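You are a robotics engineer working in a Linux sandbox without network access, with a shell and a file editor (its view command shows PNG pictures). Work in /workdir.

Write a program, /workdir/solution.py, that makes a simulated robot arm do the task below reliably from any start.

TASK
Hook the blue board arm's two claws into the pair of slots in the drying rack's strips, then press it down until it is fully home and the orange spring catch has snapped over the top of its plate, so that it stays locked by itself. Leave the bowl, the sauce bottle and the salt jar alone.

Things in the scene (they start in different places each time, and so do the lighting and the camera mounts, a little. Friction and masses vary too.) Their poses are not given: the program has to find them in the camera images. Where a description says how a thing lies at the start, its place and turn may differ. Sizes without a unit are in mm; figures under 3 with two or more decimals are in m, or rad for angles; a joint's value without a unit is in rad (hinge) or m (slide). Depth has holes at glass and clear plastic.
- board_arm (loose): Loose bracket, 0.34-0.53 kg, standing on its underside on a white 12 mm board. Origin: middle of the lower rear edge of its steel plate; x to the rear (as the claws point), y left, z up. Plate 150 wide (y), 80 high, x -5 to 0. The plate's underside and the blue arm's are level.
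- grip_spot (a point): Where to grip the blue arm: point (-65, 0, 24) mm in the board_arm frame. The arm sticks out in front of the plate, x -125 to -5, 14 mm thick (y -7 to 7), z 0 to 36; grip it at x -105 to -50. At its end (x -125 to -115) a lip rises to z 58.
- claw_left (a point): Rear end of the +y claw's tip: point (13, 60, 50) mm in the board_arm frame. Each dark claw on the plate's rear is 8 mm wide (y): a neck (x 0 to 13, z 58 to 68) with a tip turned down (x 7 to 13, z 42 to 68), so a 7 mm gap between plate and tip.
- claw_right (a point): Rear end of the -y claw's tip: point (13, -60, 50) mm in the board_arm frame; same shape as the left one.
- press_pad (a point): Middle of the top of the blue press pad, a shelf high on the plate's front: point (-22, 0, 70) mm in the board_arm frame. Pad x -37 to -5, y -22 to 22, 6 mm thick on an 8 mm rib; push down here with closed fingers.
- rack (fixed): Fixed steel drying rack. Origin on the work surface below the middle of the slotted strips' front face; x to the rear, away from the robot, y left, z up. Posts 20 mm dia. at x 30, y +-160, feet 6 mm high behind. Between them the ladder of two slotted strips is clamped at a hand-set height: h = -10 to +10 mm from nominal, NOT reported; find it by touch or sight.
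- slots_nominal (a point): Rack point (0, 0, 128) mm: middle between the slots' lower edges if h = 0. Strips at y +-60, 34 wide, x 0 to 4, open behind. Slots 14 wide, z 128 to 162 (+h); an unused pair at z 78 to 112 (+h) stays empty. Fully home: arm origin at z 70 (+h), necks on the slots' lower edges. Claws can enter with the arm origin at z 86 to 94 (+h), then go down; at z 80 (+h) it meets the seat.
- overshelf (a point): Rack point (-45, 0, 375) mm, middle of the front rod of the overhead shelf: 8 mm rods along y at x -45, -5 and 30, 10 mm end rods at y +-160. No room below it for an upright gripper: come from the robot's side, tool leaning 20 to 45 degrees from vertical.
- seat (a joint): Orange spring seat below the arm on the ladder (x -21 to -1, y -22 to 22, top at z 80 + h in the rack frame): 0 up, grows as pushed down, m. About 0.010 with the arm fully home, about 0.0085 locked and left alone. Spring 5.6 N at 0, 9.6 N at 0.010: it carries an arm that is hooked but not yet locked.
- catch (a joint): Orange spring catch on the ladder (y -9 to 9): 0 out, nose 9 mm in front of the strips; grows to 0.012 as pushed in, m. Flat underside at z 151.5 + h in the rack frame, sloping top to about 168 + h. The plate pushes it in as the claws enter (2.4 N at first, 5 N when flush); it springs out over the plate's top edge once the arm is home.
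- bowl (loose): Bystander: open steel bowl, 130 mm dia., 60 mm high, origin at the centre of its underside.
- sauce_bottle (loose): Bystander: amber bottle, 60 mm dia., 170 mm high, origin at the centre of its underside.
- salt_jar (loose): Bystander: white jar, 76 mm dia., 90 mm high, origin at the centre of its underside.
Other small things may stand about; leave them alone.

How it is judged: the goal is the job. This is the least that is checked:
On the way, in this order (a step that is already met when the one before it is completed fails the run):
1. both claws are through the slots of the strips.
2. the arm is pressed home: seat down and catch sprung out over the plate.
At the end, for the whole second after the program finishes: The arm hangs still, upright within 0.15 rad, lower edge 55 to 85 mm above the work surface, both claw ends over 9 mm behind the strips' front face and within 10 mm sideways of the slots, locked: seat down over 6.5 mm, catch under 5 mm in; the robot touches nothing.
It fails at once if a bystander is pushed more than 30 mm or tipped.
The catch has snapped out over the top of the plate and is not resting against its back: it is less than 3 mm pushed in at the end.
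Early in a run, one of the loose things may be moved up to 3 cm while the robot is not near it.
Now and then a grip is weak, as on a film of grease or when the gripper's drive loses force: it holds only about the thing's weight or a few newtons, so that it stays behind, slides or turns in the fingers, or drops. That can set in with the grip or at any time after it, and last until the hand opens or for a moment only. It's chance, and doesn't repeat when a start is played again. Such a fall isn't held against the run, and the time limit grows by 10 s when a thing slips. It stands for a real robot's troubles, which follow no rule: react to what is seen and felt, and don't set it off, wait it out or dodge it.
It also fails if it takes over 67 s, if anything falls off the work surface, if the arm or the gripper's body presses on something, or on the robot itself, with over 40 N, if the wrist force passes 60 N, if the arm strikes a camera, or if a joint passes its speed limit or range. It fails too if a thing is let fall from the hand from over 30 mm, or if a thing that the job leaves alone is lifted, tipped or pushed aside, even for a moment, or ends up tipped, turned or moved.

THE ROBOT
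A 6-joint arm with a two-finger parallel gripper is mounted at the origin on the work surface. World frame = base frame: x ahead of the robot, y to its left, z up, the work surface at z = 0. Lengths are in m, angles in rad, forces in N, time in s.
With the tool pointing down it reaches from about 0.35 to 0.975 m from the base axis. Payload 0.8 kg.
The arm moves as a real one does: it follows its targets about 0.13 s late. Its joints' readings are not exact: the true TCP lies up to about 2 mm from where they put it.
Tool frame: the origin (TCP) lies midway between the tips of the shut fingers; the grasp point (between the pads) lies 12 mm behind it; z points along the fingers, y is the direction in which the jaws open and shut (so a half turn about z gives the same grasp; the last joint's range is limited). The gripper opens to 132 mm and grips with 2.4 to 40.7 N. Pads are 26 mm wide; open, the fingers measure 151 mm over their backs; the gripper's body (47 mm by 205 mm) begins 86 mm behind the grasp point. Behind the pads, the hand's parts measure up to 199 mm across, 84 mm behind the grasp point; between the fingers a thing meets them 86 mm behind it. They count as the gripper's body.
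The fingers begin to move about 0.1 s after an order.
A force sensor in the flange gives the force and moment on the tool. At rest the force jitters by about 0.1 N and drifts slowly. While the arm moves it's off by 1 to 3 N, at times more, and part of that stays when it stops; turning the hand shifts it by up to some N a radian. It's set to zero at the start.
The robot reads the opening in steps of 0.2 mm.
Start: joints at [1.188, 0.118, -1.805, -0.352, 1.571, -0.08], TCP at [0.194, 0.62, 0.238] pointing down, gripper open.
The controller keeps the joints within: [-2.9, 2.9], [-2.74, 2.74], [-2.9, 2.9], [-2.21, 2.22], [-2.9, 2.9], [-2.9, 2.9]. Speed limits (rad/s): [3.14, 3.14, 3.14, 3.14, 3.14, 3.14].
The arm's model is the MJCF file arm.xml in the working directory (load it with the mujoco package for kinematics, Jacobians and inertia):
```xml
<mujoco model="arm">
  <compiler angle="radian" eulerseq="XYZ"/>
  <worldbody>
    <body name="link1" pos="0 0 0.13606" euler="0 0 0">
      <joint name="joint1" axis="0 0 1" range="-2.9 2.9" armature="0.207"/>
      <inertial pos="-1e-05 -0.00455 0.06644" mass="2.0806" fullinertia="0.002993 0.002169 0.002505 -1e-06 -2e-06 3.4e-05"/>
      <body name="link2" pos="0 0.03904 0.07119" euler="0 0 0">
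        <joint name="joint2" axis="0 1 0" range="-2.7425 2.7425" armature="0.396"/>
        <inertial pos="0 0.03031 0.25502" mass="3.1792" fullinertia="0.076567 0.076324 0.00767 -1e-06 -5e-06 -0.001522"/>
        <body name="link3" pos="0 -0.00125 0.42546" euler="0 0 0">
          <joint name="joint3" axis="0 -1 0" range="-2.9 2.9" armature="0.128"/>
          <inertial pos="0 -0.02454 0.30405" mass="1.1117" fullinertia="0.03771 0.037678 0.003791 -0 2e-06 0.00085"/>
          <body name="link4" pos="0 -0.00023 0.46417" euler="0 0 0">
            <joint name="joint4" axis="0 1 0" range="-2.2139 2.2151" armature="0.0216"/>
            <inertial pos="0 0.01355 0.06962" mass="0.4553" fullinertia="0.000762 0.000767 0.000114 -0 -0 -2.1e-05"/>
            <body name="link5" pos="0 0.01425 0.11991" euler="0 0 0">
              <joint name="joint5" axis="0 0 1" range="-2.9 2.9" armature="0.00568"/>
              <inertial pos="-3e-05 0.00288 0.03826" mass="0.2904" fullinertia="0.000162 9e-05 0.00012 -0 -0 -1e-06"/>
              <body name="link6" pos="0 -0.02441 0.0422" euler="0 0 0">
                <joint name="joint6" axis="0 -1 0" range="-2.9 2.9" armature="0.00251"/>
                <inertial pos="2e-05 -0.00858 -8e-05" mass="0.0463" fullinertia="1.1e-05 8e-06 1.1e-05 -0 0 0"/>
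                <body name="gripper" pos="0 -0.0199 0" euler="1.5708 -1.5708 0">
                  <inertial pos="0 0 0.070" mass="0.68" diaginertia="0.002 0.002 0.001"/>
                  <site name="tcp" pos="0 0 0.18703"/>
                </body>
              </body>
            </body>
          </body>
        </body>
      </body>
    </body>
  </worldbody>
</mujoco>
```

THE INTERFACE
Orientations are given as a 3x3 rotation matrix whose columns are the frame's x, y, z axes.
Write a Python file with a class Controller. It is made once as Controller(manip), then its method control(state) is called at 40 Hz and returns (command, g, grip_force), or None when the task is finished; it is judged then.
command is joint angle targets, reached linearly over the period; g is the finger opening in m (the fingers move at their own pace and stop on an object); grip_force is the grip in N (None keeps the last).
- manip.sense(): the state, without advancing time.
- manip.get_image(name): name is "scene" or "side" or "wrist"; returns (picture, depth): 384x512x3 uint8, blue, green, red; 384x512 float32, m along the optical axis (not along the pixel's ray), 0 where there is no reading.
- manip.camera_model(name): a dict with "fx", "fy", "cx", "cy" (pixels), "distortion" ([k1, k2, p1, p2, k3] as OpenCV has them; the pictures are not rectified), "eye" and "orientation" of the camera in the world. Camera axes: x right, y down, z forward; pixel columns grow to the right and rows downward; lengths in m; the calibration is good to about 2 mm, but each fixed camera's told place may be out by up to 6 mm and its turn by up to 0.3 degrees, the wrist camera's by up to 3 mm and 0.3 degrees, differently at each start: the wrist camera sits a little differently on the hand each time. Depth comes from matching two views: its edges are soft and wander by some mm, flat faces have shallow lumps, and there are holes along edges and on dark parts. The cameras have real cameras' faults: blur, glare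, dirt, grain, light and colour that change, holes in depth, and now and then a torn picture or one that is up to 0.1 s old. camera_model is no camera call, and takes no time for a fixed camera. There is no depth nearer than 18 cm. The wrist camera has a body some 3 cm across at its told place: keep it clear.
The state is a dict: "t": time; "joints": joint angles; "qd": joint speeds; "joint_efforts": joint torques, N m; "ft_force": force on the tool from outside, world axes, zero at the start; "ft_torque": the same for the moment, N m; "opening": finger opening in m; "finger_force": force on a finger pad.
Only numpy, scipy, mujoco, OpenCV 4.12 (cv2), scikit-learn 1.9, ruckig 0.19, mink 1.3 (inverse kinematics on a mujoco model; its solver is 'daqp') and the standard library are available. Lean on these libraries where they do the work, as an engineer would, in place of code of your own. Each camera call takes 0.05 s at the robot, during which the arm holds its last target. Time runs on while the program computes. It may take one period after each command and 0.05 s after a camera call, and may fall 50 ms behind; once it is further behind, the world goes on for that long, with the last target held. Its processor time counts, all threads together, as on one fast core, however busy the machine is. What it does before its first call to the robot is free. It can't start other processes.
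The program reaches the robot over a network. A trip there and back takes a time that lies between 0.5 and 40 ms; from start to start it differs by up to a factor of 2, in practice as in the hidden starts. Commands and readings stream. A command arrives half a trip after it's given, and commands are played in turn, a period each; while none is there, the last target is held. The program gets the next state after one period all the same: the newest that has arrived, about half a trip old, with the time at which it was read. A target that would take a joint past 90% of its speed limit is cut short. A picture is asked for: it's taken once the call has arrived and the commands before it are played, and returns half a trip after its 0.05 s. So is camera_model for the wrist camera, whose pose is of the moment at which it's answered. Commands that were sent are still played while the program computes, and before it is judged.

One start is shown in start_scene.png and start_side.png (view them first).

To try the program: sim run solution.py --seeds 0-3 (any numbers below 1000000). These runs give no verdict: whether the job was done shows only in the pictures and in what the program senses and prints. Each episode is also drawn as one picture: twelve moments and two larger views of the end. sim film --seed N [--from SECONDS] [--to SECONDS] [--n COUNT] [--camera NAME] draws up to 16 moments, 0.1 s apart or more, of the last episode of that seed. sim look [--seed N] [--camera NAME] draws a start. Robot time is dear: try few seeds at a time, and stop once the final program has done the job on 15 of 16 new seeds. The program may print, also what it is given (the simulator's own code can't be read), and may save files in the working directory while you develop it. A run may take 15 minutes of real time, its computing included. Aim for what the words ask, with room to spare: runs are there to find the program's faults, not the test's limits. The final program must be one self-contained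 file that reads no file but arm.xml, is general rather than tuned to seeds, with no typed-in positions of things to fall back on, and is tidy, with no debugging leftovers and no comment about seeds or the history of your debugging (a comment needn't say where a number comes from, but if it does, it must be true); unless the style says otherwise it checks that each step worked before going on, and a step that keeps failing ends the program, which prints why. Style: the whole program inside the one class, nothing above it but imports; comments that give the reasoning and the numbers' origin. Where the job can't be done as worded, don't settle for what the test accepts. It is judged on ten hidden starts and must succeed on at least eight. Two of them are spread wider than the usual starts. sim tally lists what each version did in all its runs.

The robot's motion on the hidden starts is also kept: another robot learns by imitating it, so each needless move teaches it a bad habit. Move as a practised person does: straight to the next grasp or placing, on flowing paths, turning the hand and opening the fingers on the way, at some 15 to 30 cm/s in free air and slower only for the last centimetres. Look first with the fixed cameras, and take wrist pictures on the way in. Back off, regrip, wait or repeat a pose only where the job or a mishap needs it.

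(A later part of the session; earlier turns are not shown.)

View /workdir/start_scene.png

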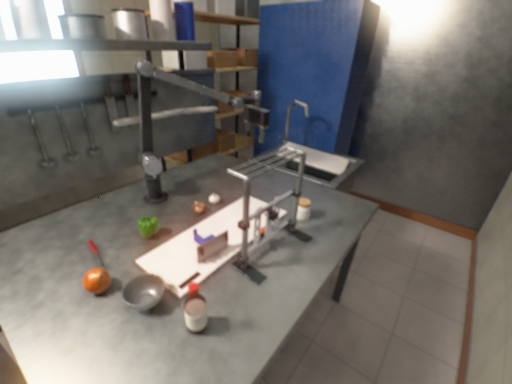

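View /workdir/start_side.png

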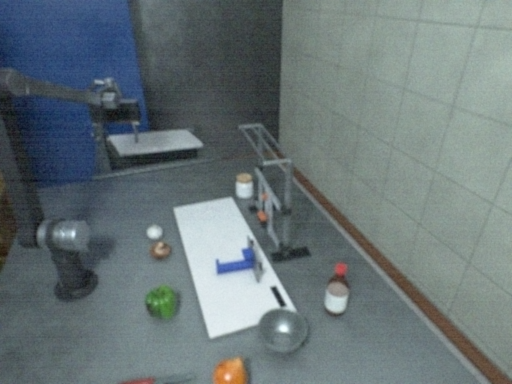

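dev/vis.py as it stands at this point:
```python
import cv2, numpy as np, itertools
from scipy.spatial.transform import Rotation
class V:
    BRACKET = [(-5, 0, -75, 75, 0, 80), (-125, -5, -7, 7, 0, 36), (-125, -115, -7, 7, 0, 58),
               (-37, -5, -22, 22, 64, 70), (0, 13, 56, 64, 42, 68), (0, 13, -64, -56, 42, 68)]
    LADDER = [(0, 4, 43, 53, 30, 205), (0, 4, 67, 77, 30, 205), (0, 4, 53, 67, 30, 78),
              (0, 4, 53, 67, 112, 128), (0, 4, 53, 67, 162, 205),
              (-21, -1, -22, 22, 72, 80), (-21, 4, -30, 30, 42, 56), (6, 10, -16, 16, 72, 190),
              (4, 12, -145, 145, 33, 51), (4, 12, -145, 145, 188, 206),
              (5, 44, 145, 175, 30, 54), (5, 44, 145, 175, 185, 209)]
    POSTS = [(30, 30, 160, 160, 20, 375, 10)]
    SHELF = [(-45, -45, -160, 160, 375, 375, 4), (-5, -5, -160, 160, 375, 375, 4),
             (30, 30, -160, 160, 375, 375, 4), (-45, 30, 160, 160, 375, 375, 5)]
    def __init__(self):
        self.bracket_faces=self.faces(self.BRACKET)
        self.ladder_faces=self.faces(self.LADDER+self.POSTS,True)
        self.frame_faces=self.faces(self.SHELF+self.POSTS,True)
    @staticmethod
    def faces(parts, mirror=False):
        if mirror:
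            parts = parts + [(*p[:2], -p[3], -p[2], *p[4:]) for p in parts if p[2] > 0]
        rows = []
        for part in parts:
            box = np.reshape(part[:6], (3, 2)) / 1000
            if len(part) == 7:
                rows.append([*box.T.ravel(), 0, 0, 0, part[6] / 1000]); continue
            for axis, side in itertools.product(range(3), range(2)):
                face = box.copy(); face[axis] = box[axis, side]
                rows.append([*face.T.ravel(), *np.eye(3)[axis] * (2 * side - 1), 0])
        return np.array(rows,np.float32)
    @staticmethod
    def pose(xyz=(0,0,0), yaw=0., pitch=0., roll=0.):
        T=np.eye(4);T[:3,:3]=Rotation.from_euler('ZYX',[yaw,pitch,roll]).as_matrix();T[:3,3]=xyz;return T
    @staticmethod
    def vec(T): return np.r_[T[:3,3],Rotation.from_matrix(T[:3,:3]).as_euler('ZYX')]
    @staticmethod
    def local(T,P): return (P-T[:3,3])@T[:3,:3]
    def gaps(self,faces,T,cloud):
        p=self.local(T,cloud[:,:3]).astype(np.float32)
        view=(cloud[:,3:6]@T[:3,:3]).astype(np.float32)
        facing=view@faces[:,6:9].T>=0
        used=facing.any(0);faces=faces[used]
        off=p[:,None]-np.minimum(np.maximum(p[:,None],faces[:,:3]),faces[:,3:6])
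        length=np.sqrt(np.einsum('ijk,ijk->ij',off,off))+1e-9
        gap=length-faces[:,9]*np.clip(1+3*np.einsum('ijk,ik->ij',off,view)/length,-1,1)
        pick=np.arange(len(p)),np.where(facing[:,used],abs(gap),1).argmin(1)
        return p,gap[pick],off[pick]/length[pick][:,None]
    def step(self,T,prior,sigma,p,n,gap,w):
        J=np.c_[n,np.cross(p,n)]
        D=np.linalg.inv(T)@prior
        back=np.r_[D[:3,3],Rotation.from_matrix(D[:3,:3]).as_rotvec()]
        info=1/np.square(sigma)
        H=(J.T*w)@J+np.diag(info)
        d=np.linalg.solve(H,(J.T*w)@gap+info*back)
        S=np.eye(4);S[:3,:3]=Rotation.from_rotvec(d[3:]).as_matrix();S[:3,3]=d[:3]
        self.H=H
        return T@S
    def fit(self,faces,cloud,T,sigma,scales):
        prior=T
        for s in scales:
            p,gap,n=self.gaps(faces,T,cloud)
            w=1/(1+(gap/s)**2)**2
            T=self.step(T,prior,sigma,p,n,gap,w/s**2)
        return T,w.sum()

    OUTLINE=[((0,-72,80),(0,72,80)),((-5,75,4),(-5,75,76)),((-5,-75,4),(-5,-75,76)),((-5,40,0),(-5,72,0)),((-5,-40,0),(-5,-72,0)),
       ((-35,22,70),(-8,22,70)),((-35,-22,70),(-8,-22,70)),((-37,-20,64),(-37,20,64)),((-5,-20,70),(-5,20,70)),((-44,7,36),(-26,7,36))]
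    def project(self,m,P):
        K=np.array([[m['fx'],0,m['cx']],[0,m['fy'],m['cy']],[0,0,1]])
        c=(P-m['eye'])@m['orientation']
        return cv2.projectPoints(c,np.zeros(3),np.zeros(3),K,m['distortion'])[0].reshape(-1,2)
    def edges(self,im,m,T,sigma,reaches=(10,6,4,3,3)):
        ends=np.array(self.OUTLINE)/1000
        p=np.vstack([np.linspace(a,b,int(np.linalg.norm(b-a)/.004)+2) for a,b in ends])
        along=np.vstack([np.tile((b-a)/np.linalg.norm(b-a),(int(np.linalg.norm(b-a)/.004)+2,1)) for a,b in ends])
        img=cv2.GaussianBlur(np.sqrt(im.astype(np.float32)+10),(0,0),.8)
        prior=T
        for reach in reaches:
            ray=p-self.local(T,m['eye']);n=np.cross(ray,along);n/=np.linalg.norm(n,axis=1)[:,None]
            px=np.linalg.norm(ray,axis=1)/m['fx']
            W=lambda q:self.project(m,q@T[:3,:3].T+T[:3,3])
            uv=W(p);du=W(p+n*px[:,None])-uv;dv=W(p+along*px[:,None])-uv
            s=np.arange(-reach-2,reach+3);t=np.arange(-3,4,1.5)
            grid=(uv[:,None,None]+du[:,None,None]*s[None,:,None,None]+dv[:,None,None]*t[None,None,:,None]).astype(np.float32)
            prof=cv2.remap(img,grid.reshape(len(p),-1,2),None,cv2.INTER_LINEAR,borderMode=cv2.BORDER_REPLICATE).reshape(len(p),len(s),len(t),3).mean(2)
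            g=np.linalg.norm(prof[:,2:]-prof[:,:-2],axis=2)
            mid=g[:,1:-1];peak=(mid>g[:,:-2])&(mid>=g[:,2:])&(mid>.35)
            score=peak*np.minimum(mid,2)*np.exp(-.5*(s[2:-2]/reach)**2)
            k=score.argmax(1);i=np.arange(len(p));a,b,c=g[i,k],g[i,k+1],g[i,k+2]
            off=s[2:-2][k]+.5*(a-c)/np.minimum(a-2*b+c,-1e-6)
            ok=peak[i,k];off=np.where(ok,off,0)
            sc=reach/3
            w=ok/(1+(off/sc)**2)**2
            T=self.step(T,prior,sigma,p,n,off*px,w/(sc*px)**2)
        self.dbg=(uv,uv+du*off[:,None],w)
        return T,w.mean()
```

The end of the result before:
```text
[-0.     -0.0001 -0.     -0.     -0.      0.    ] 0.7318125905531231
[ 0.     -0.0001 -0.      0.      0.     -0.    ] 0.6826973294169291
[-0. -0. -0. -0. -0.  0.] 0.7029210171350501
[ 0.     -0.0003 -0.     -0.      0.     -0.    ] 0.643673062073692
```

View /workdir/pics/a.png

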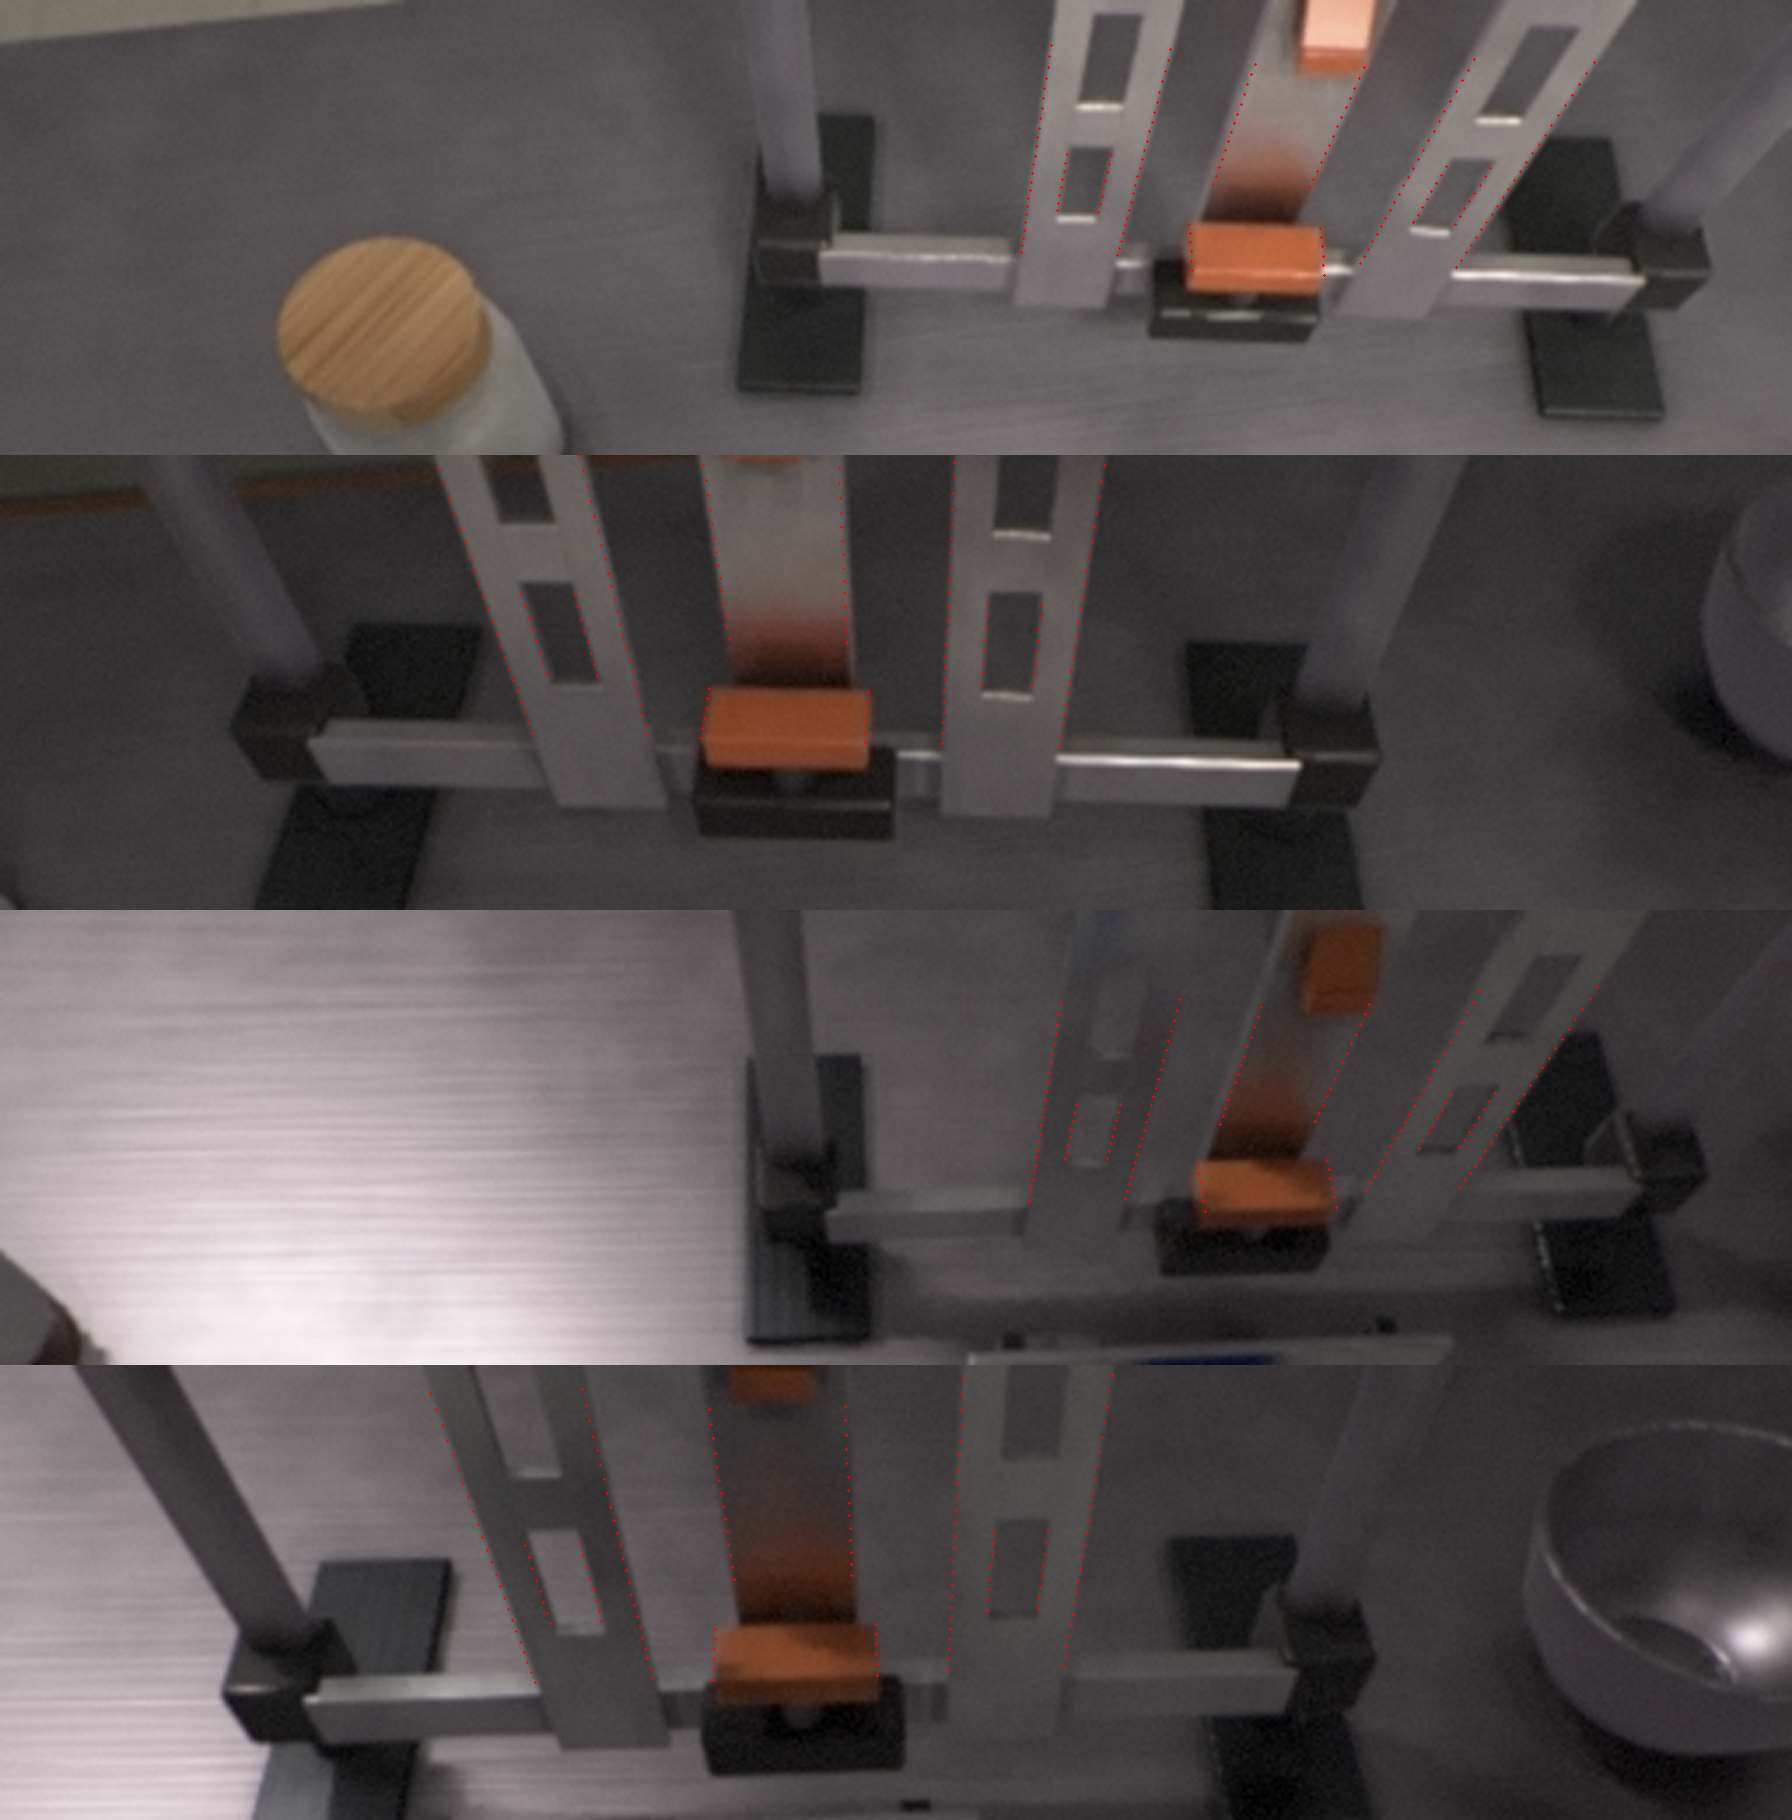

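```bash
cd /workdir; cat > solution.py <<'E'
import itertools
from collections import deque
from types import SimpleNamespace

import cv2
import mink
import mujoco
import numpy as np
import ruckig
from scipy.spatial import cKDTree
from scipy.spatial.transform import Rotation


class Controller:
    """Hooks the board arm ("bracket" below) into the rack and presses it home.

    The job is one generator, `job`, that yields once per control period. Poses are 4x4 matrices.
    The rack's pose includes the ladder's height h. The hand frame is the tool frame turned half
    a turn about x, so that it is level when the tool points down and its pitch is minus the lean.
    """

    class Mishap(Exception):
        """The bracket is not where the hand meant it to be; it has to be picked up afresh."""

    class Failure(Exception):
        """A step keeps failing; the program ends."""

    PERIOD = 0.025
    LAG = 8  # periods from a command to its reading: 0.13 s of servo, the network and the period
    FREE, NEAR, CREEP = 0.28, 0.12, 0.035  # m/s in free air, close to things, into contact

    # Shapes in mm, as (x0, x1, y0, y1, z0, z1) boxes; a seventh number makes a rod of that radius.
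    # Parts wholly at y > 0 have a twin at -y. Sizes are the task's, but for the ladder's rails,
    # clamps, middle strip, seat housing and strip ends, which were measured in depth pictures.
    BRACKET = [(-5, 0, -75, 75, 0, 80), (-125, -5, -7, 7, 0, 36), (-125, -115, -7, 7, 0, 58),
               (-37, -5, -22, 22, 64, 70), (0, 13, 56, 64, 42, 68)]
    LADDER = [(0, 4, 43, 53, 30, 205), (0, 4, 67, 77, 30, 205), (0, 4, 53, 67, 30, 78),
              (0, 4, 53, 67, 112, 128), (0, 4, 53, 67, 162, 205), (6, 10, -16, 16, 72, 190),
              (-21, -1, -22, 22, 72, 80), (-21, 4, -30, 30, 42, 56),
              (4, 12, -145, 145, 33, 51), (4, 12, -145, 145, 188, 206),
              (5, 44, 145, 175, 30, 54), (5, 44, 145, 175, 185, 209)]
    POSTS = [(30, 30, 160, 160, 20, 375, 10)]
    SHELF = [(-45, -45, -160, 160, 375, 375, 4), (-5, -5, -160, 160, 375, 375, 4),
             (30, 30, -160, 160, 375, 375, 4), (-45, 30, 160, 160, 375, 375, 5)]
    # The bracket's edges that the wrist camera sees: the plate's top, sides and bottom, the pad's
    # rim, the arm's left top edge. They are drawn in by 0.4 mm because the real ones are rounded.
    OUTLINE = [((-0.4, -72, 79.6), (-0.4, 72, 79.6)),
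               ((-4.6, 74.6, 4), (-4.6, 74.6, 76)), ((-4.6, -74.6, 4), (-4.6, -74.6, 76)),
               ((-4.6, 40, 0.4), (-4.6, 72, 0.4)), ((-4.6, -40, 0.4), (-4.6, -72, 0.4)),
               ((-35, 21.6, 69.6), (-8, 21.6, 69.6)), ((-35, -21.6, 69.6), (-8, -21.6, 69.6)),
               ((-36.6, -20, 64.4), (-36.6, 20, 64.4)), ((-5, -20, 70), (-5, 20, 70)),
               ((-44, 6.6, 35.6), (-28, 6.6, 35.6))]

    BOARD = 0.012
    ENTER, SEATED, HOME = 0.090, 0.080, 0.070  # heights of the bracket's origin in the rack frame
    # The grip leans little (24 degrees) to keep the elbow inside its range near the base. The
    # press leans much (43 degrees) because the wrist camera then stays clear of the shelf's rod.
    GRIP_LEAN, PRESS_LEAN = 0.42, 0.75
    GRIP_TCP = (-0.056, 0, 0.012)  # puts the pads at x -61, z 23: near the weight, clear of the pad
    GRIP_FORCE = 40.0

    def __init__(self, manip):
        self.manip = manip
        model = mujoco.MjModel.from_xml_path("arm.xml")
        self.solver = mink.Configuration(model)
        self.reader = mink.Configuration(model)
        self.reach = mink.FrameTask("tcp", "site", position_cost=1.0, orientation_cost=0.3)
        # 2.5 rad/s leaves a fifth of the joints' speed limit to spare.
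        speeds = {model.joint(i).name: 2.5 for i in range(model.njnt)}
        self.limits = [mink.ConfigurationLimit(model, min_distance_from_limits=0.01),
                       mink.VelocityLimit(model, speeds)]
        self.flip = np.diag([1.0, -1.0, -1.0, 1.0])
        self.bracket_faces = self.faces(self.BRACKET)
        self.ladder_faces = self.faces(self.LADDER + self.POSTS)
        self.frame_faces = self.faces(self.SHELF + self.POSTS)
        self.random = np.random.default_rng(0)
        self.wrenches = deque(maxlen=4)
        self.strokes = []
        self.goal = self.state = self.hand = self.mount = None
        self.rack = self.bracket = self.grip = None
        self.opening = 0.132
        self.lenses = {}
        self.script = self.job()

    def control(self, state):
        self.state = state
        self.hand = self.hand_at(state["joints"])
        self.wrenches.append(np.r_[state["ft_force"], state["ft_torque"]])
        if self.goal is None:
            self.goal = self.vector(self.hand)
            self.solver.update(state["joints"])
        try:
            next(self.script)
        except StopIteration:
            return None
        except self.Failure as why:
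            print(f"Giving up: {why}.")
            return None
        for stroke in self.strokes:
            stroke.age += self.PERIOD
        self.strokes = [s for s in self.strokes if s.age < s.profile.duration]
        self.reach.set_target(mink.SE3.from_matrix(self.pose_of(self.setpoint()) @ self.flip))
        for _ in range(2):
            speed = mink.solve_ik(self.solver, [self.reach], self.PERIOD / 2, "daqp",
                                  damping=1e-6, limits=self.limits)
            self.solver.integrate_inplace(speed, self.PERIOD / 2)
        return self.solver.q.copy(), self.opening, self.GRIP_FORCE

    # ------------------------------------------------------------------ the job

    def job(self):
        yield from self.survey()
        yield from self.pick()
        yield from self.carry()
        yield from self.hook()
        yield from self.press()

    def survey(self):
        """Finds the rack and the bracket to within some mm with the fixed cameras."""
        for name in ("scene", "side", "wrist"):
            self.lenses[name] = self.lens(name)
        for _ in range(3):
            cloud = self.overview()
            self.rack = yield from self.find_rack(cloud)
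            if self.rack is not None:
                self.bracket = yield from self.find_bracket(cloud, 0.005)
                if self.bracket is not None:
                    return
        raise self.Failure("the fixed cameras do not show both the rack and the bracket")

    def pick(self):
        """Comes down on the blue arm, looking again on the way, and grips it."""
        def above(height):
            return self.bracket @ self.pose(np.add(self.GRIP_TCP, (-0.1 * height, 0, height)),
                                            pitch=-self.GRIP_LEAN)

        self.opening = 0.075
        yield from self.move(above(0.16), self.FREE)
        # The picture is taken once the hand goes straight down: a late one then errs only in
        # height, which is known. At 75 mm the fingertips are still above the plate.
        self.queue(above(0.075), self.NEAR)
        yield from self.wait_until(lambda: len(self.strokes) <= 1)
        yield from self.pause(3)
        for _ in range(3):
            seen = yield from self.find_bracket(self.cloud(self.look("wrist")), 0.001)
            if seen is not None:
                break
        else:
            raise self.Mishap("the wrist camera does not show the bracket")
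        shift = np.linalg.norm((seen - self.bracket)[:2, 3])
        self.bracket = seen.copy()
        self.bracket[2, 3] = self.BOARD
        if shift > 0.012:
            yield from self.move(above(0.075), self.NEAR)
        self.queue(above(0), self.NEAR)
        yield from self.wait_until(lambda: self.hand[2, 3] < above(0.05)[2, 3])
        self.opening = 0.04
        yield from self.wait_until(lambda: not self.strokes)
        yield from self.pause(2)
        self.opening = 0.0
        self.unloaded = self.wrench()
        yield from self.wait_until(lambda: self.state["finger_force"] > 0.75 * self.GRIP_FORCE, 1.0)
        if not self.holding():
            raise self.Mishap("the fingers did not close firmly on the blue arm")
        # The jaws centre the arm and square it; where it sits along them stays as it was seen.
        level = self.hand @ self.pose(pitch=self.GRIP_LEAN)
        x, _, z = self.local(level, seen[:3, 3])
        self.grip = self.pose(pitch=self.GRIP_LEAN) @ self.pose((x, 0, z))
        self.measure_grip(self.look("wrist"))

    def carry(self):
        """Lifts the bracket and brings it in front of the slots, lined up by the wrist camera."""
        corners = np.array([[0.013, 0.075, 0], [0.013, -0.075, 0]])
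        nearest = self.local(self.rack, self.world(self.bracket, corners))[:, 0].max()
        # The seat juts out 21 mm; a bracket that stands close is drawn back as it is lifted.
        lift = np.array([0, 0, 0.025]) - self.rack[:3, 0] * max(0.0, nearest + 0.04)
        yield from self.move(self.pose(lift) @ self.hand_for(self.bracket), self.NEAR)
        self.queue(self.at_rack(-0.055, self.ENTER), self.FREE)
        yield from self.wait_until(lambda: self.time_left() < 0.2)
        self.queue(self.at_rack(-0.022, self.ENTER), self.CREEP)
        yield from self.pause(12)
        yield from self.line_up()

    def line_up(self):
        """Measures bracket and rack in one wrist picture, so that the camera's errors cancel."""
        for _ in range(3):
            shot = self.look("wrist")
            self.measure_grip(shot)
            yield
            if (yield from self.measure_rack(shot, shot.hand @ self.grip)):
                return
        raise self.Failure("the wrist camera does not show the ladder")

    def hook(self):
        """Puts the claws through the slots and lowers the bracket onto the seat."""
        # The claws have 3 mm of play sideways and 4 mm in height, and reach the strips at x -13.
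        yield from self.move(self.at_rack(-0.022, self.ENTER), self.CREEP)
        yield from self.wait_until(
            lambda: np.all(np.abs(self.held()[1:] - (0, self.ENTER)) < (0.0015, 0.002)), 1.0)
        free = self.wrench()

        def push():
            return (free - self.wrench())[:3] @ self.rack[:3, 0]

        # The arm gives about 1 mm for 2 N, so aiming 3 mm deep lays the plate flush against the
        # catch's 5 N. More force than that means the claws have met the strips.
        self.queue(self.at_rack(0.003, self.ENTER), self.CREEP)
        if (yield from self.wait_until(lambda: push() > 12 or not self.strokes)) and self.strokes:
            self.halt()
        yield from self.wait_until(lambda: self.held()[0] > -0.001, self.LAG * self.PERIOD)
        if self.held()[0] < -0.004:
            raise self.Mishap("the claws did not enter the slots")
        yield from self.move(self.at_rack(0.002, self.SEATED - 0.002), self.CREEP)
        yield from self.wait_until(lambda: self.held()[2] < self.SEATED + 0.001, 0.6)
        shot = self.look("wrist")
        self.measure_grip(shot)
        x, _, z = self.held()
        if x < -0.005 or z > self.SEATED + 0.003:
            raise self.Mishap("the claws did not go down behind the strips")

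    def press(self):
        """Lets go, presses the pad home with closed fingers and checks the lock on leaving."""
        def tip(x, z):
            return self.rack @ self.pose((x, 0, self.SEATED + z), pitch=-self.PRESS_LEAN)

        self.opening = 0.032
        yield from self.wait_until(lambda: self.state["opening"] > 0.018, 1.0)
        self.queue(tip(-0.060, 0.094), self.NEAR)
        yield from self.wait_until(lambda: self.hand[2, 3] > tip(0, 0.040)[2, 3])
        self.opening = 0.0
        yield from self.wait_until(lambda: self.time_left() < 0.25)
        for _ in range(3):
            # The leaning fingertips touch with their rear edge, 9 mm behind and below the TCP.
            yield from self.move(tip(-0.023, 0.090), self.NEAR)
            free = self.wrench()
            self.queue(tip(-0.023, 0.052), 0.025)
            yield from self.wait_until(lambda: (self.wrench() - free)[2] > 17 or not self.strokes)
            self.halt()
            yield from self.pause(self.LAG)
            yield from self.move(tip(-0.025, 0.085), self.NEAR)
            yield from self.move(tip(-0.060, 0.110), self.NEAR)
            yield from self.wait_until(lambda: not self.strokes)
            yield from self.pause(self.LAG)
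            if (yield from self.locked()):
                return
        raise self.Failure("the catch does not snap over the plate")

    # ------------------------------------------------------------------ touch

    def wrench(self):
        """Force and moment on the tool, averaged over 0.1 s against the jitter."""
        return np.mean(self.wrenches, axis=0)

    def holding(self):
        """Whether the fingers are closed firmly on something as thick as the 14 mm arm."""
        return (0.011 < self.state["opening"] < 0.018
                and self.state["finger_force"] > 0.5 * self.GRIP_FORCE)

    def held(self):
        """Where the held bracket's origin is in the rack frame."""
        return self.local(self.rack, (self.hand @ self.grip)[:3, 3])

    def hand_for(self, bracket):
        return bracket @ np.linalg.inv(self.grip)

    def at_rack(self, x, z):
        """The hand's pose that holds the bracket upright at (x, 0, z) in the rack frame."""
        return self.hand_for(self.rack @ self.pose((x, 0, z)))

    # ------------------------------------------------------------------ motion

    def queue(self, pose, speed):
        """Adds a jerk-limited straight stroke from the last goal to `pose`.

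        Strokes that overlap in time add up, which rounds corners and blends in corrections.
        """
        step = self.vector(pose) - self.goal
        # A radian counts as 0.2 m, the hand's length.
        length = max(np.linalg.norm(step[:3]), 0.2 * np.linalg.norm(step[3:]), 1e-6)
        wish = ruckig.InputParameter(1)
        wish.target_position = [length]
        wish.max_velocity, wish.max_acceleration, wish.max_jerk = [speed], [0.8], [4.0]
        profile = ruckig.Trajectory(1)
        ruckig.Ruckig(1).calculate(wish, profile)
        stroke = SimpleNamespace(step=step, length=length, profile=profile, age=0.0,
                                 brakes=max(length / speed, profile.duration / 2))
        self.strokes.append(stroke)
        self.goal = self.goal + step
        return stroke

    def move(self, pose, speed):
        """Heads for `pose`, returning as braking begins so that the next stroke flows on."""
        self.queue(pose, speed)
        while any(stroke.age < stroke.brakes for stroke in self.strokes):
            yield

    def setpoint(self):
        return self.goal - sum(s.step * (1 - s.profile.at_time(s.age)[0][0] / s.length)
                               for s in self.strokes)

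    def time_left(self):
        return max((s.profile.duration - s.age for s in self.strokes), default=0.0)

    def halt(self):
        self.goal, self.strokes = self.setpoint(), []

    def wait_until(self, condition, limit=5.0):
        """Lets the motion run until `condition` holds; returns whether it did within `limit` s."""
        for _ in range(round(limit / self.PERIOD)):
            if condition():
                return True
            yield
        return condition()

    @staticmethod
    def pause(periods):
        for _ in range(periods):
            yield

    # ------------------------------------------------------------------ finding things

    def find_rack(self, cloud):
        """The rack's pose from the fixed cameras' points, or None."""
        top = cloud[np.abs(cloud[:, 2] - 0.375) < 0.015, :2]
        if len(top) < 100:
            return None
        # Only the shelf is at that height; its short axis is the rack's x, away from the robot.
        top = top[self.crowd(top, 0.25)]
        middle = top.mean(axis=0)
        axis = np.linalg.svd(top - middle, full_matrices=False)[2][1]
        axis *= np.sign(axis @ middle)
        rack = self.pose((*middle, 0), np.arctan2(axis[1], axis[0]))
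        upper = cloud[self.inside(rack, cloud, (-80, 80, -250, 250, 230, 400))]
        rack, _ = yield from self.fit(self.frame_faces, self.thin(upper, 600), rack,
                                      (0.1, 0.1, 0, 0, 0, 0.5), np.geomspace(0.04, 0.005, 14))
        lower = cloud[self.inside(rack, cloud, (-30, 60, -200, 200, 25, 350))]
        rack, share = yield from self.fit(self.ladder_faces, self.thin(lower, 700), rack,
                                          (0.01, 0.01, 0.01, 0, 0, 0.05),
                                          np.geomspace(0.01, 0.005, 8))
        self.note("coarse rack", self.vector(rack), share)
        return rack if share > 0.3 else None

    def find_bracket(self, cloud, noise):
        """The pose of the standing bracket in points with `noise` m of scatter, or None."""
        # Colours are judged against the grey steel and the white board, which fill the view.
        tint = np.log((cloud[:, 6] + 8) / (cloud[:, 7:9].max(axis=1) + 8))
        blue = tint > np.median(tint[::16]) + 0.15
        keep = ((cloud[:, 2] > self.BOARD + 0.008) & (cloud[:, 2] < 0.16)
                & ~self.inside(self.rack, cloud, (-28, 60, -190, 190, 0, 400)))
        cloud, blue = cloud[keep], blue[keep]
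        if blue.sum() < 30:
            return None
        spots = self.thin(cloud[blue, :3], 300)
        middle = spots[self.crowd(spots, 0.08)].mean(axis=0)
        cloud = cloud[np.linalg.norm(cloud[:, :3] - middle, axis=1) < 0.12]
        yield
        # The middle of the blue parts is about 50 mm ahead of the plate; every heading is tried.
        few, tries = self.thin(cloud, 120), []
        for yaw in np.arange(8) * np.pi / 4:
            start = self.pose((*middle[:2], self.BOARD), yaw) @ self.pose((0.05, 0, 0))
            tries.append((yield from self.fit(self.bracket_faces, few, start,
                                              (0.05, 0.05, 0.002, 0, 0, 1),
                                              np.geomspace(0.03, 0.008, 5))))
        bracket = max(tries, key=lambda result: result[1])[0]
        cloud = cloud[self.inside(bracket, cloud, (-140, 28, -90, 90, 0, 95))]
        bracket, share = yield from self.fit(self.bracket_faces, self.thin(cloud, 500), bracket,
                                             (0.02, 0.02, 0.01, 0, 0, 0.3),
                                             np.geomspace(0.01, noise, 10))
        self.note("bracket", self.vector(bracket), share, blue.sum(), [round(t[1], 2) for t in tries])
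        return bracket if share > 0.35 and len(cloud) > 100 else None

    def measure_rack(self, shot, bracket):
        """Refines the rack's pose from a wrist picture; returns whether the ladder was seen."""
        cloud = self.cloud(shot)
        cloud = cloud[self.inside(self.rack, cloud, (-30, 55, -190, 190, 25, 300))]
        cloud = cloud[~self.inside(bracket, cloud, (-130, 3, -80, 80, -5, 90))]
        if len(cloud) < 200:
            return False
        yield
        rack, share = yield from self.fit(self.ladder_faces, self.thin(cloud, 700), self.rack,
                                          (0.01, 0.01, 0.01, 0, 0, 0.05),
                                          np.geomspace(0.008, 0.001, 14))
        self.note("rack", self.vector(rack), share, len(cloud))
        if share > 0.4:
            self.rack = rack
        return share > 0.4

    def measure_grip(self, shot):
        """Refines where the bracket sits in the hand. It is too near for depth, so edges serve."""
        bracket, share = self.fit_outline(shot, shot.hand @ self.grip)
        self.note("grip", self.vector(self.pose(pitch=-self.GRIP_LEAN) @ np.linalg.inv(shot.hand) @ bracket), share,
                  self.local(self.rack, bracket[:3, 3]))
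        if share < 0.45:
            raise self.Mishap("the bracket has moved in the fingers")
        self.grip = np.linalg.inv(shot.hand) @ bracket

    def locked(self):
        """Whether a wrist picture shows the bracket down and the catch's nose out above it."""
        shot = self.look("wrist")
        expected = self.rack @ self.pose((-0.002, 0, self.HOME + 0.004))
        yield from self.measure_rack(shot, expected)
        cloud = self.cloud(shot, 1)
        near = cloud[self.inside(expected, cloud, (-130, -2, -80, 80, 5, 76))]
        bracket, share = yield from self.fit(self.bracket_faces, self.thin(near, 500), expected,
                                             (0.005, 0.002, 0.01, 0.02, 0.05, 0.02),
                                             np.geomspace(0.008, 0.001, 10))
        catch = cloud[self.inside(self.rack, cloud, (-14, 6, -8, 8, 153, 170))]
        catch = catch[catch[:, 8] > 1.3 * catch[:, 6]]
        nose = np.percentile(self.local(self.rack, catch[:, :3])[:, 0], 10) if len(catch) > 20 else 0
        height = self.local(self.rack, bracket[:3, 3])[2]
        self.note("locked", self.vector(np.linalg.inv(self.rack) @ bracket), share, nose, len(catch))
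        return share > 0.35 and height < self.HOME + 0.004 and nose < -0.005

    def note(self, *what):
        pass

    # ------------------------------------------------------------------ fitting shapes

    @staticmethod
    def faces(parts):
        """Rows of (low corner, high corner, outward normal, radius), one per flat face or rod."""
        parts = parts + [(*p[:2], -p[3], -p[2], *p[4:]) for p in parts if p[2] > 0]
        rows = []
        for part in parts:
            box = np.reshape(part[:6], (3, 2)) / 1000
            if len(part) == 7:
                rows.append([*box.T.ravel(), 0, 0, 0, part[6] / 1000])
                continue
            for axis, side in itertools.product(range(3), range(2)):
                face = box.copy()
                face[axis] = box[axis, side]
                rows.append([*face.T.ravel(), *np.eye(3)[axis] * (2 * side - 1), 0])
        return np.array(rows, np.float32)

    def fit(self, faces, cloud, start, spread, scales):
        """Lays a shape onto points; returns its pose and the share of the points that it explains.

        Points are matched only to surfaces that face their camera, or a 4 mm strip could be
        fitted by its back. Matches further off than the shrinking `scales` count for little.
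        """
        if len(cloud) == 0:
            return start, 0.0
        pose, work = start, 0
        for scale in scales:
            points = self.local(pose, cloud[:, :3]).astype(np.float32)
            view = (cloud[:, 3:6] @ pose[:3, :3]).astype(np.float32)
            facing = view @ faces[:, 6:9].T >= 0
            shown, facing = faces[facing.any(axis=0)], facing[:, facing.any(axis=0)]
            off = points[:, None] - np.clip(points[:, None], shown[:, :3], shown[:, 3:6])
            length = np.sqrt(np.einsum("ijk,ijk->ij", off, off)) + 1e-9
            near_side = np.clip(1 + 3 * np.einsum("ijk,ik->ij", off, view) / length, -1, 1)
            gaps = length - shown[:, 9] * near_side
            best = np.arange(len(points)), np.where(facing, np.abs(gaps), 1).argmin(axis=1)
            weights = 1 / (1 + (gaps[best] / scale) ** 2) ** 2
            pose = self.adjust(pose, start, spread, points, off[best] / length[best][:, None],
                               gaps[best], weights / scale ** 2)
            # 100 000 point-face pairs take about half a period; the motion must not wait.
            work += gaps.size
            if work > 100_000:
                work = 0
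                yield
        return pose, weights.mean()

    def fit_outline(self, shot, start):
        """Lays the bracket's outline onto colour edges; returns its pose and the share matched."""
        points, along = [], []
        for a, b in np.array(self.OUTLINE) / 1000:
            count = int(np.linalg.norm(b - a) / 0.004) + 2
            points += list(np.linspace(a, b, count))
            along += [(b - a) / np.linalg.norm(b - a)] * count
        points, along, rows = np.array(points), np.array(along), np.arange(len(points))
        # The square root evens out the contrast of edges in shade and in glare.
        picture = cv2.GaussianBlur(np.sqrt(shot.picture.astype(np.float32) + 10), (0, 0), 0.8)
        pose = start
        for reach in (10, 6, 4, 3, 3):  # pixels searched to either side of each outline point
            rays = points - self.local(pose, shot.camera[:3, 3])
            across = np.cross(rays, along)
            across /= np.linalg.norm(across, axis=1, keepdims=True)
            pixel = np.linalg.norm(rays, axis=1) / shot.lens.matrix[0, 0]
            at, beside, ahead = (self.project(shot, self.world(pose, points + pixel[:, None] * d))
                                 for d in (0, across, along))
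            steps = np.arange(-reach - 2, reach + 3)
            line = at[:, None] + (beside - at)[:, None] * steps[:, None]
            profile = np.mean([cv2.remap(picture, (line + t * (ahead - at)[:, None]).astype("f4"),
                                         None, cv2.INTER_LINEAR, borderMode=cv2.BORDER_REPLICATE)
                               for t in (-3, -1.5, 0, 1.5, 3)], axis=0)
            slope = np.linalg.norm(profile[:, 2:] - profile[:, :-2], axis=2)
            left, middle, right, steps = slope[:, :-2], slope[:, 1:-1], slope[:, 2:], steps[2:-2]
            peaks = (middle > left) & (middle >= right) & (middle > 0.35)
            best = rows, (peaks * np.minimum(middle, 2) * np.exp(-(steps / reach) ** 2 / 2)).argmax(1)
            bend = np.minimum(left - 2 * middle + right, -1e-6)
            off = peaks[best] * (steps[best[1]] + (left - right)[best] / bend[best] / 2)
            weights = peaks[best] / (1 + (3 * off / reach) ** 2) ** 2
            pose = self.adjust(pose, start, (0.005,) * 3 + (0.03,) * 3, points, across,
                               off * pixel, weights / (pixel * reach / 3) ** 2)
        return pose, weights.mean()

    @staticmethod
    def adjust(pose, prior, spread, points, normals, gaps, weights):
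        """One Gauss-Newton step that moves `points` of a shape by `gaps` along `normals`.

        `spread` says how far the pose may stray from `prior` along and about its own x, y, z.
        """
        jacobian = np.c_[normals, np.cross(points, normals)]
        back = np.linalg.inv(pose) @ prior
        back = np.r_[back[:3, 3], Rotation.from_matrix(back[:3, :3]).as_rotvec()]
        stiffness = 1 / np.maximum(spread, 1e-6) ** 2
        step = np.linalg.solve((jacobian.T * weights) @ jacobian + np.diag(stiffness),
                               (jacobian.T * weights) @ gaps + stiffness * back)
        change = np.eye(4)
        change[:3, :3], change[:3, 3] = Rotation.from_rotvec(step[3:]).as_matrix(), step[:3]
        return pose @ change

    def thin(self, rows, count):
        return rows[self.random.permutation(len(rows))[:count]]

    @staticmethod
    def crowd(points, radius):
        """Indices of the largest group of points within `radius` of one of them."""
        tree = cKDTree(points)
        counts = tree.query_ball_point(points, radius, return_length=True)
        return tree.query_ball_point(points[counts.argmax()], radius)

    # ------------------------------------------------------------------ cameras

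    def lens(self, name):
        """A camera's optics and its pose: in the world, or in the hand for the wrist camera."""
        told = self.manip.camera_model(name)
        pose = np.eye(4)
        pose[:3, :3], pose[:3, 3] = told["orientation"], told["eye"]
        if name == "wrist":
            pose = np.linalg.inv(self.hand_at(self.manip.sense()["joints"])) @ pose
        matrix = np.array([[told["fx"], 0, told["cx"]], [0, told["fy"], told["cy"]], [0, 0, 1]])
        distortion = np.asarray(told["distortion"], float)
        x, y = cv2.initInverseRectificationMap(matrix, distortion, None, np.eye(3), (512, 384),
                                               cv2.CV_32FC1)
        return SimpleNamespace(pose=pose, matrix=matrix, distortion=distortion,
                               rays=np.dstack([x, y, np.ones_like(x)]))

    def look(self, name):
        picture, depth = self.manip.get_image(name)
        state = self.manip.sense()
        # The picture was taken as the call's 0.05 s began, and the arm has moved on since.
        hand = self.hand_at(state["joints"] - 0.05 * state["qd"])
        lens = self.lenses[name]
        return SimpleNamespace(picture=picture, depth=depth, lens=lens, hand=hand,
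                               camera=hand @ lens.pose if name == "wrist" else lens.pose)

    def overview(self):
        """Both fixed cameras' points ahead of the robot and within its reach."""
        cloud = np.vstack([self.cloud(self.look(name), 1) for name in ("scene", "side")])
        distance = np.hypot(cloud[:, 0], cloud[:, 1])
        return cloud[(distance > 0.3) & (distance < 1.0) & (cloud[:, 0] > np.abs(cloud[:, 1]))
                     & (cloud[:, 2] > -0.02)]

    @staticmethod
    def cloud(shot, stride=2):
        """Rows of (world point, unit vector to the camera, blue, green, red), one per reading."""
        depth = shot.depth[::stride, ::stride]
        valid = (depth > 0) & (depth < 2.0)
        rays = shot.lens.rays[::stride, ::stride][valid] @ shot.camera[:3, :3].T
        return np.c_[shot.camera[:3, 3] + rays * depth[valid][:, None],
                     -rays / np.linalg.norm(rays, axis=1, keepdims=True),
                     shot.picture[::stride, ::stride][valid]]

    def project(self, shot, points):
        return cv2.projectPoints(self.local(shot.camera, points), np.zeros(3), np.zeros(3),
                                 shot.lens.matrix, shot.lens.distortion)[0][:, 0]

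    # ------------------------------------------------------------------ frames

    def hand_at(self, joints):
        self.reader.update(joints)
        return self.reader.get_transform_frame_to_world("tcp", "site").as_matrix() @ self.flip

    @staticmethod
    def pose(position=(0, 0, 0), yaw=0.0, pitch=0.0, roll=0.0):
        pose = np.eye(4)
        pose[:3, :3] = Rotation.from_euler("ZYX", (yaw, pitch, roll)).as_matrix()
        pose[:3, 3] = position
        return pose

    def pose_of(self, vector):
        return self.pose(vector[:3], *vector[3:])

    @staticmethod
    def vector(pose):
        """A pose as (x, y, z, yaw, pitch, roll)."""
        return np.r_[pose[:3, 3], Rotation.from_matrix(pose[:3, :3]).as_euler("ZYX")]

    @staticmethod
    def local(pose, points):
        return (points - pose[:3, 3]) @ pose[:3, :3]

    @staticmethod
    def world(pose, points):
        return points @ pose[:3, :3].T + pose[:3, 3]

    def inside(self, pose, cloud, box):
        """Which points lie in a box, given in mm in the frame `pose`."""
        points = self.local(pose, cloud[:, :3]) * 1000
        return np.all((points > box[::2]) & (points < box[1::2]), axis=1)
E
cat > dev/mk.py <<'E'
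# builds dev/run.py = solution.py + logging subclass (+ optional fault injection code)
import sys
src=open('solution.py').read()
extra=open(sys.argv[1]).read() if len(sys.argv)>1 else ''
open('dev/run.py','w').write(src+'''
import pickle, time, traceback
np.set_printoptions(precision=4,suppress=True,linewidth=200)
Base=Controller
class Controller(Base):
    def __init__(s,m):
        super().__init__(m); s.log=[]; s.shots=[]; s.notes=[]
    def note(s,*w):
        s.notes.append((s.state['t'],w)); print('%.2f'%s.state['t'],*[round(float(x),4) if isinstance(x,(float,np.floating)) else x for x in w])
    def look(s,n):
        r=super().look(n); s.shots.append(dict(n=n,t=s.state['t'],picture=r.picture,depth=r.depth,camera=r.camera,hand=r.hand,st=s.manip.sense(),K=r.lens.matrix,dist=r.lens.distortion,rack=s.rack,grip=s.grip,bracket=s.bracket)); return r
    def phase(s):
        g=s.script;n=[]
        while g is not None and getattr(g,'gi_frame',None) is not None: n.append('%s:%d'%(g.gi_code.co_name,g.gi_frame.f_lineno));g=g.gi_yieldfrom
        return n
    def inject(s,r): return r
    def control(s,st):
        t=time.process_time()
        try: r=super().control(st)
        except Exception as e: print(st['t'],traceback.format_exc()[-500:]); r=None
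        if r is None:
            k=int(s.lenses['side'].pose[0,3]*1e6); print('key',k,'end',st['t'],'mount',s.vector(s.lenses['wrist'].pose))
            pickle.dump(dict(log=s.log,shots=s.shots,notes=s.notes),open('data/r_%d.pkl'%k,'wb')); return None
        r=s.inject(r)
        s.log.append(dict(st,cmd=r[0],g=r[1],gf=r[2],set=s.setpoint(),hand=s.vector(s.hand),cpu=time.process_time()-t,ph=s.phase(),rack=s.rack,grip=s.grip))
        return r
'''+extra)
E
python dev/mk.py; sim run dev/run.py --seeds 4
```

```text
seed 4: ran (15.21 s, 0.12 s of it while the program computed)
  peaks (forces smoothed over 0.04 s; joint_speed as a share of its limit): {'wrist_N': 24.49, 'joint_speed': 0.24}
  printed:
    0.41 coarse rack [ 0.7038  0.0784  0.0077 -0.1721  0.     -0.    ] 0.5809
    0.46 bracket [ 0.4931  0.0285  0.0104  0.1084 -0.     -0.    ] 0.541 483 [np.float64(0.7), np.float64(0.7), np.float64(0.21), np.float64(0.2), np.float64(0.28), np.float64(0.22), np.float64(0.3), np.float64(0.62)]
    3.50 bracket [ 0.5168  0.0219  0.0105  0.0857 -0.     -0.    ] 0.6778 1179 [np.float64(0.97), np.float64(0.97), np.float64(0.41), np.float64(0.4), np.float64(0.18), np.float64(0.37), np.float64(0.4), np.float64(0.93)]
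    5.15 grip [ 0.0549  0.0013 -0.014   0.0041  0.0063  0.0012] 0.5958 [-0.1757 -0.0881  0.0028]
    6.78 grip [ 0.055   0.0019 -0.014   0.0028  0.0015  0.0089] 0.5332 [-0.0553  0.004   0.0871]
    7.10 rack [ 0.7081  0.0816  0.0043 -0.1638  0.      0.    ] 0.7083 4600
    8.97 grip [ 0.055   0.0015 -0.0138  0.0036 -0.0042  0.0053] 0.6094 [-0.0003  0.0017  0.081 ]
    13.85 rack [ 0.7084  0.0802  0.005  -0.166   0.     -0.    ] 0.6505 7655
    13.88 locked [-0.0003  0.0026  0.0717  0.0019 -0.0325 -0.0021] 0.7907 -0.0087 747
    key 251757 end 13.875 mount [ 0.0744 -0.0155  0.1663 -1.5711 -0.0005  2.8767]
seed 4 drawn, picture: /workdir/pics/film_9_4.png
1 run
```

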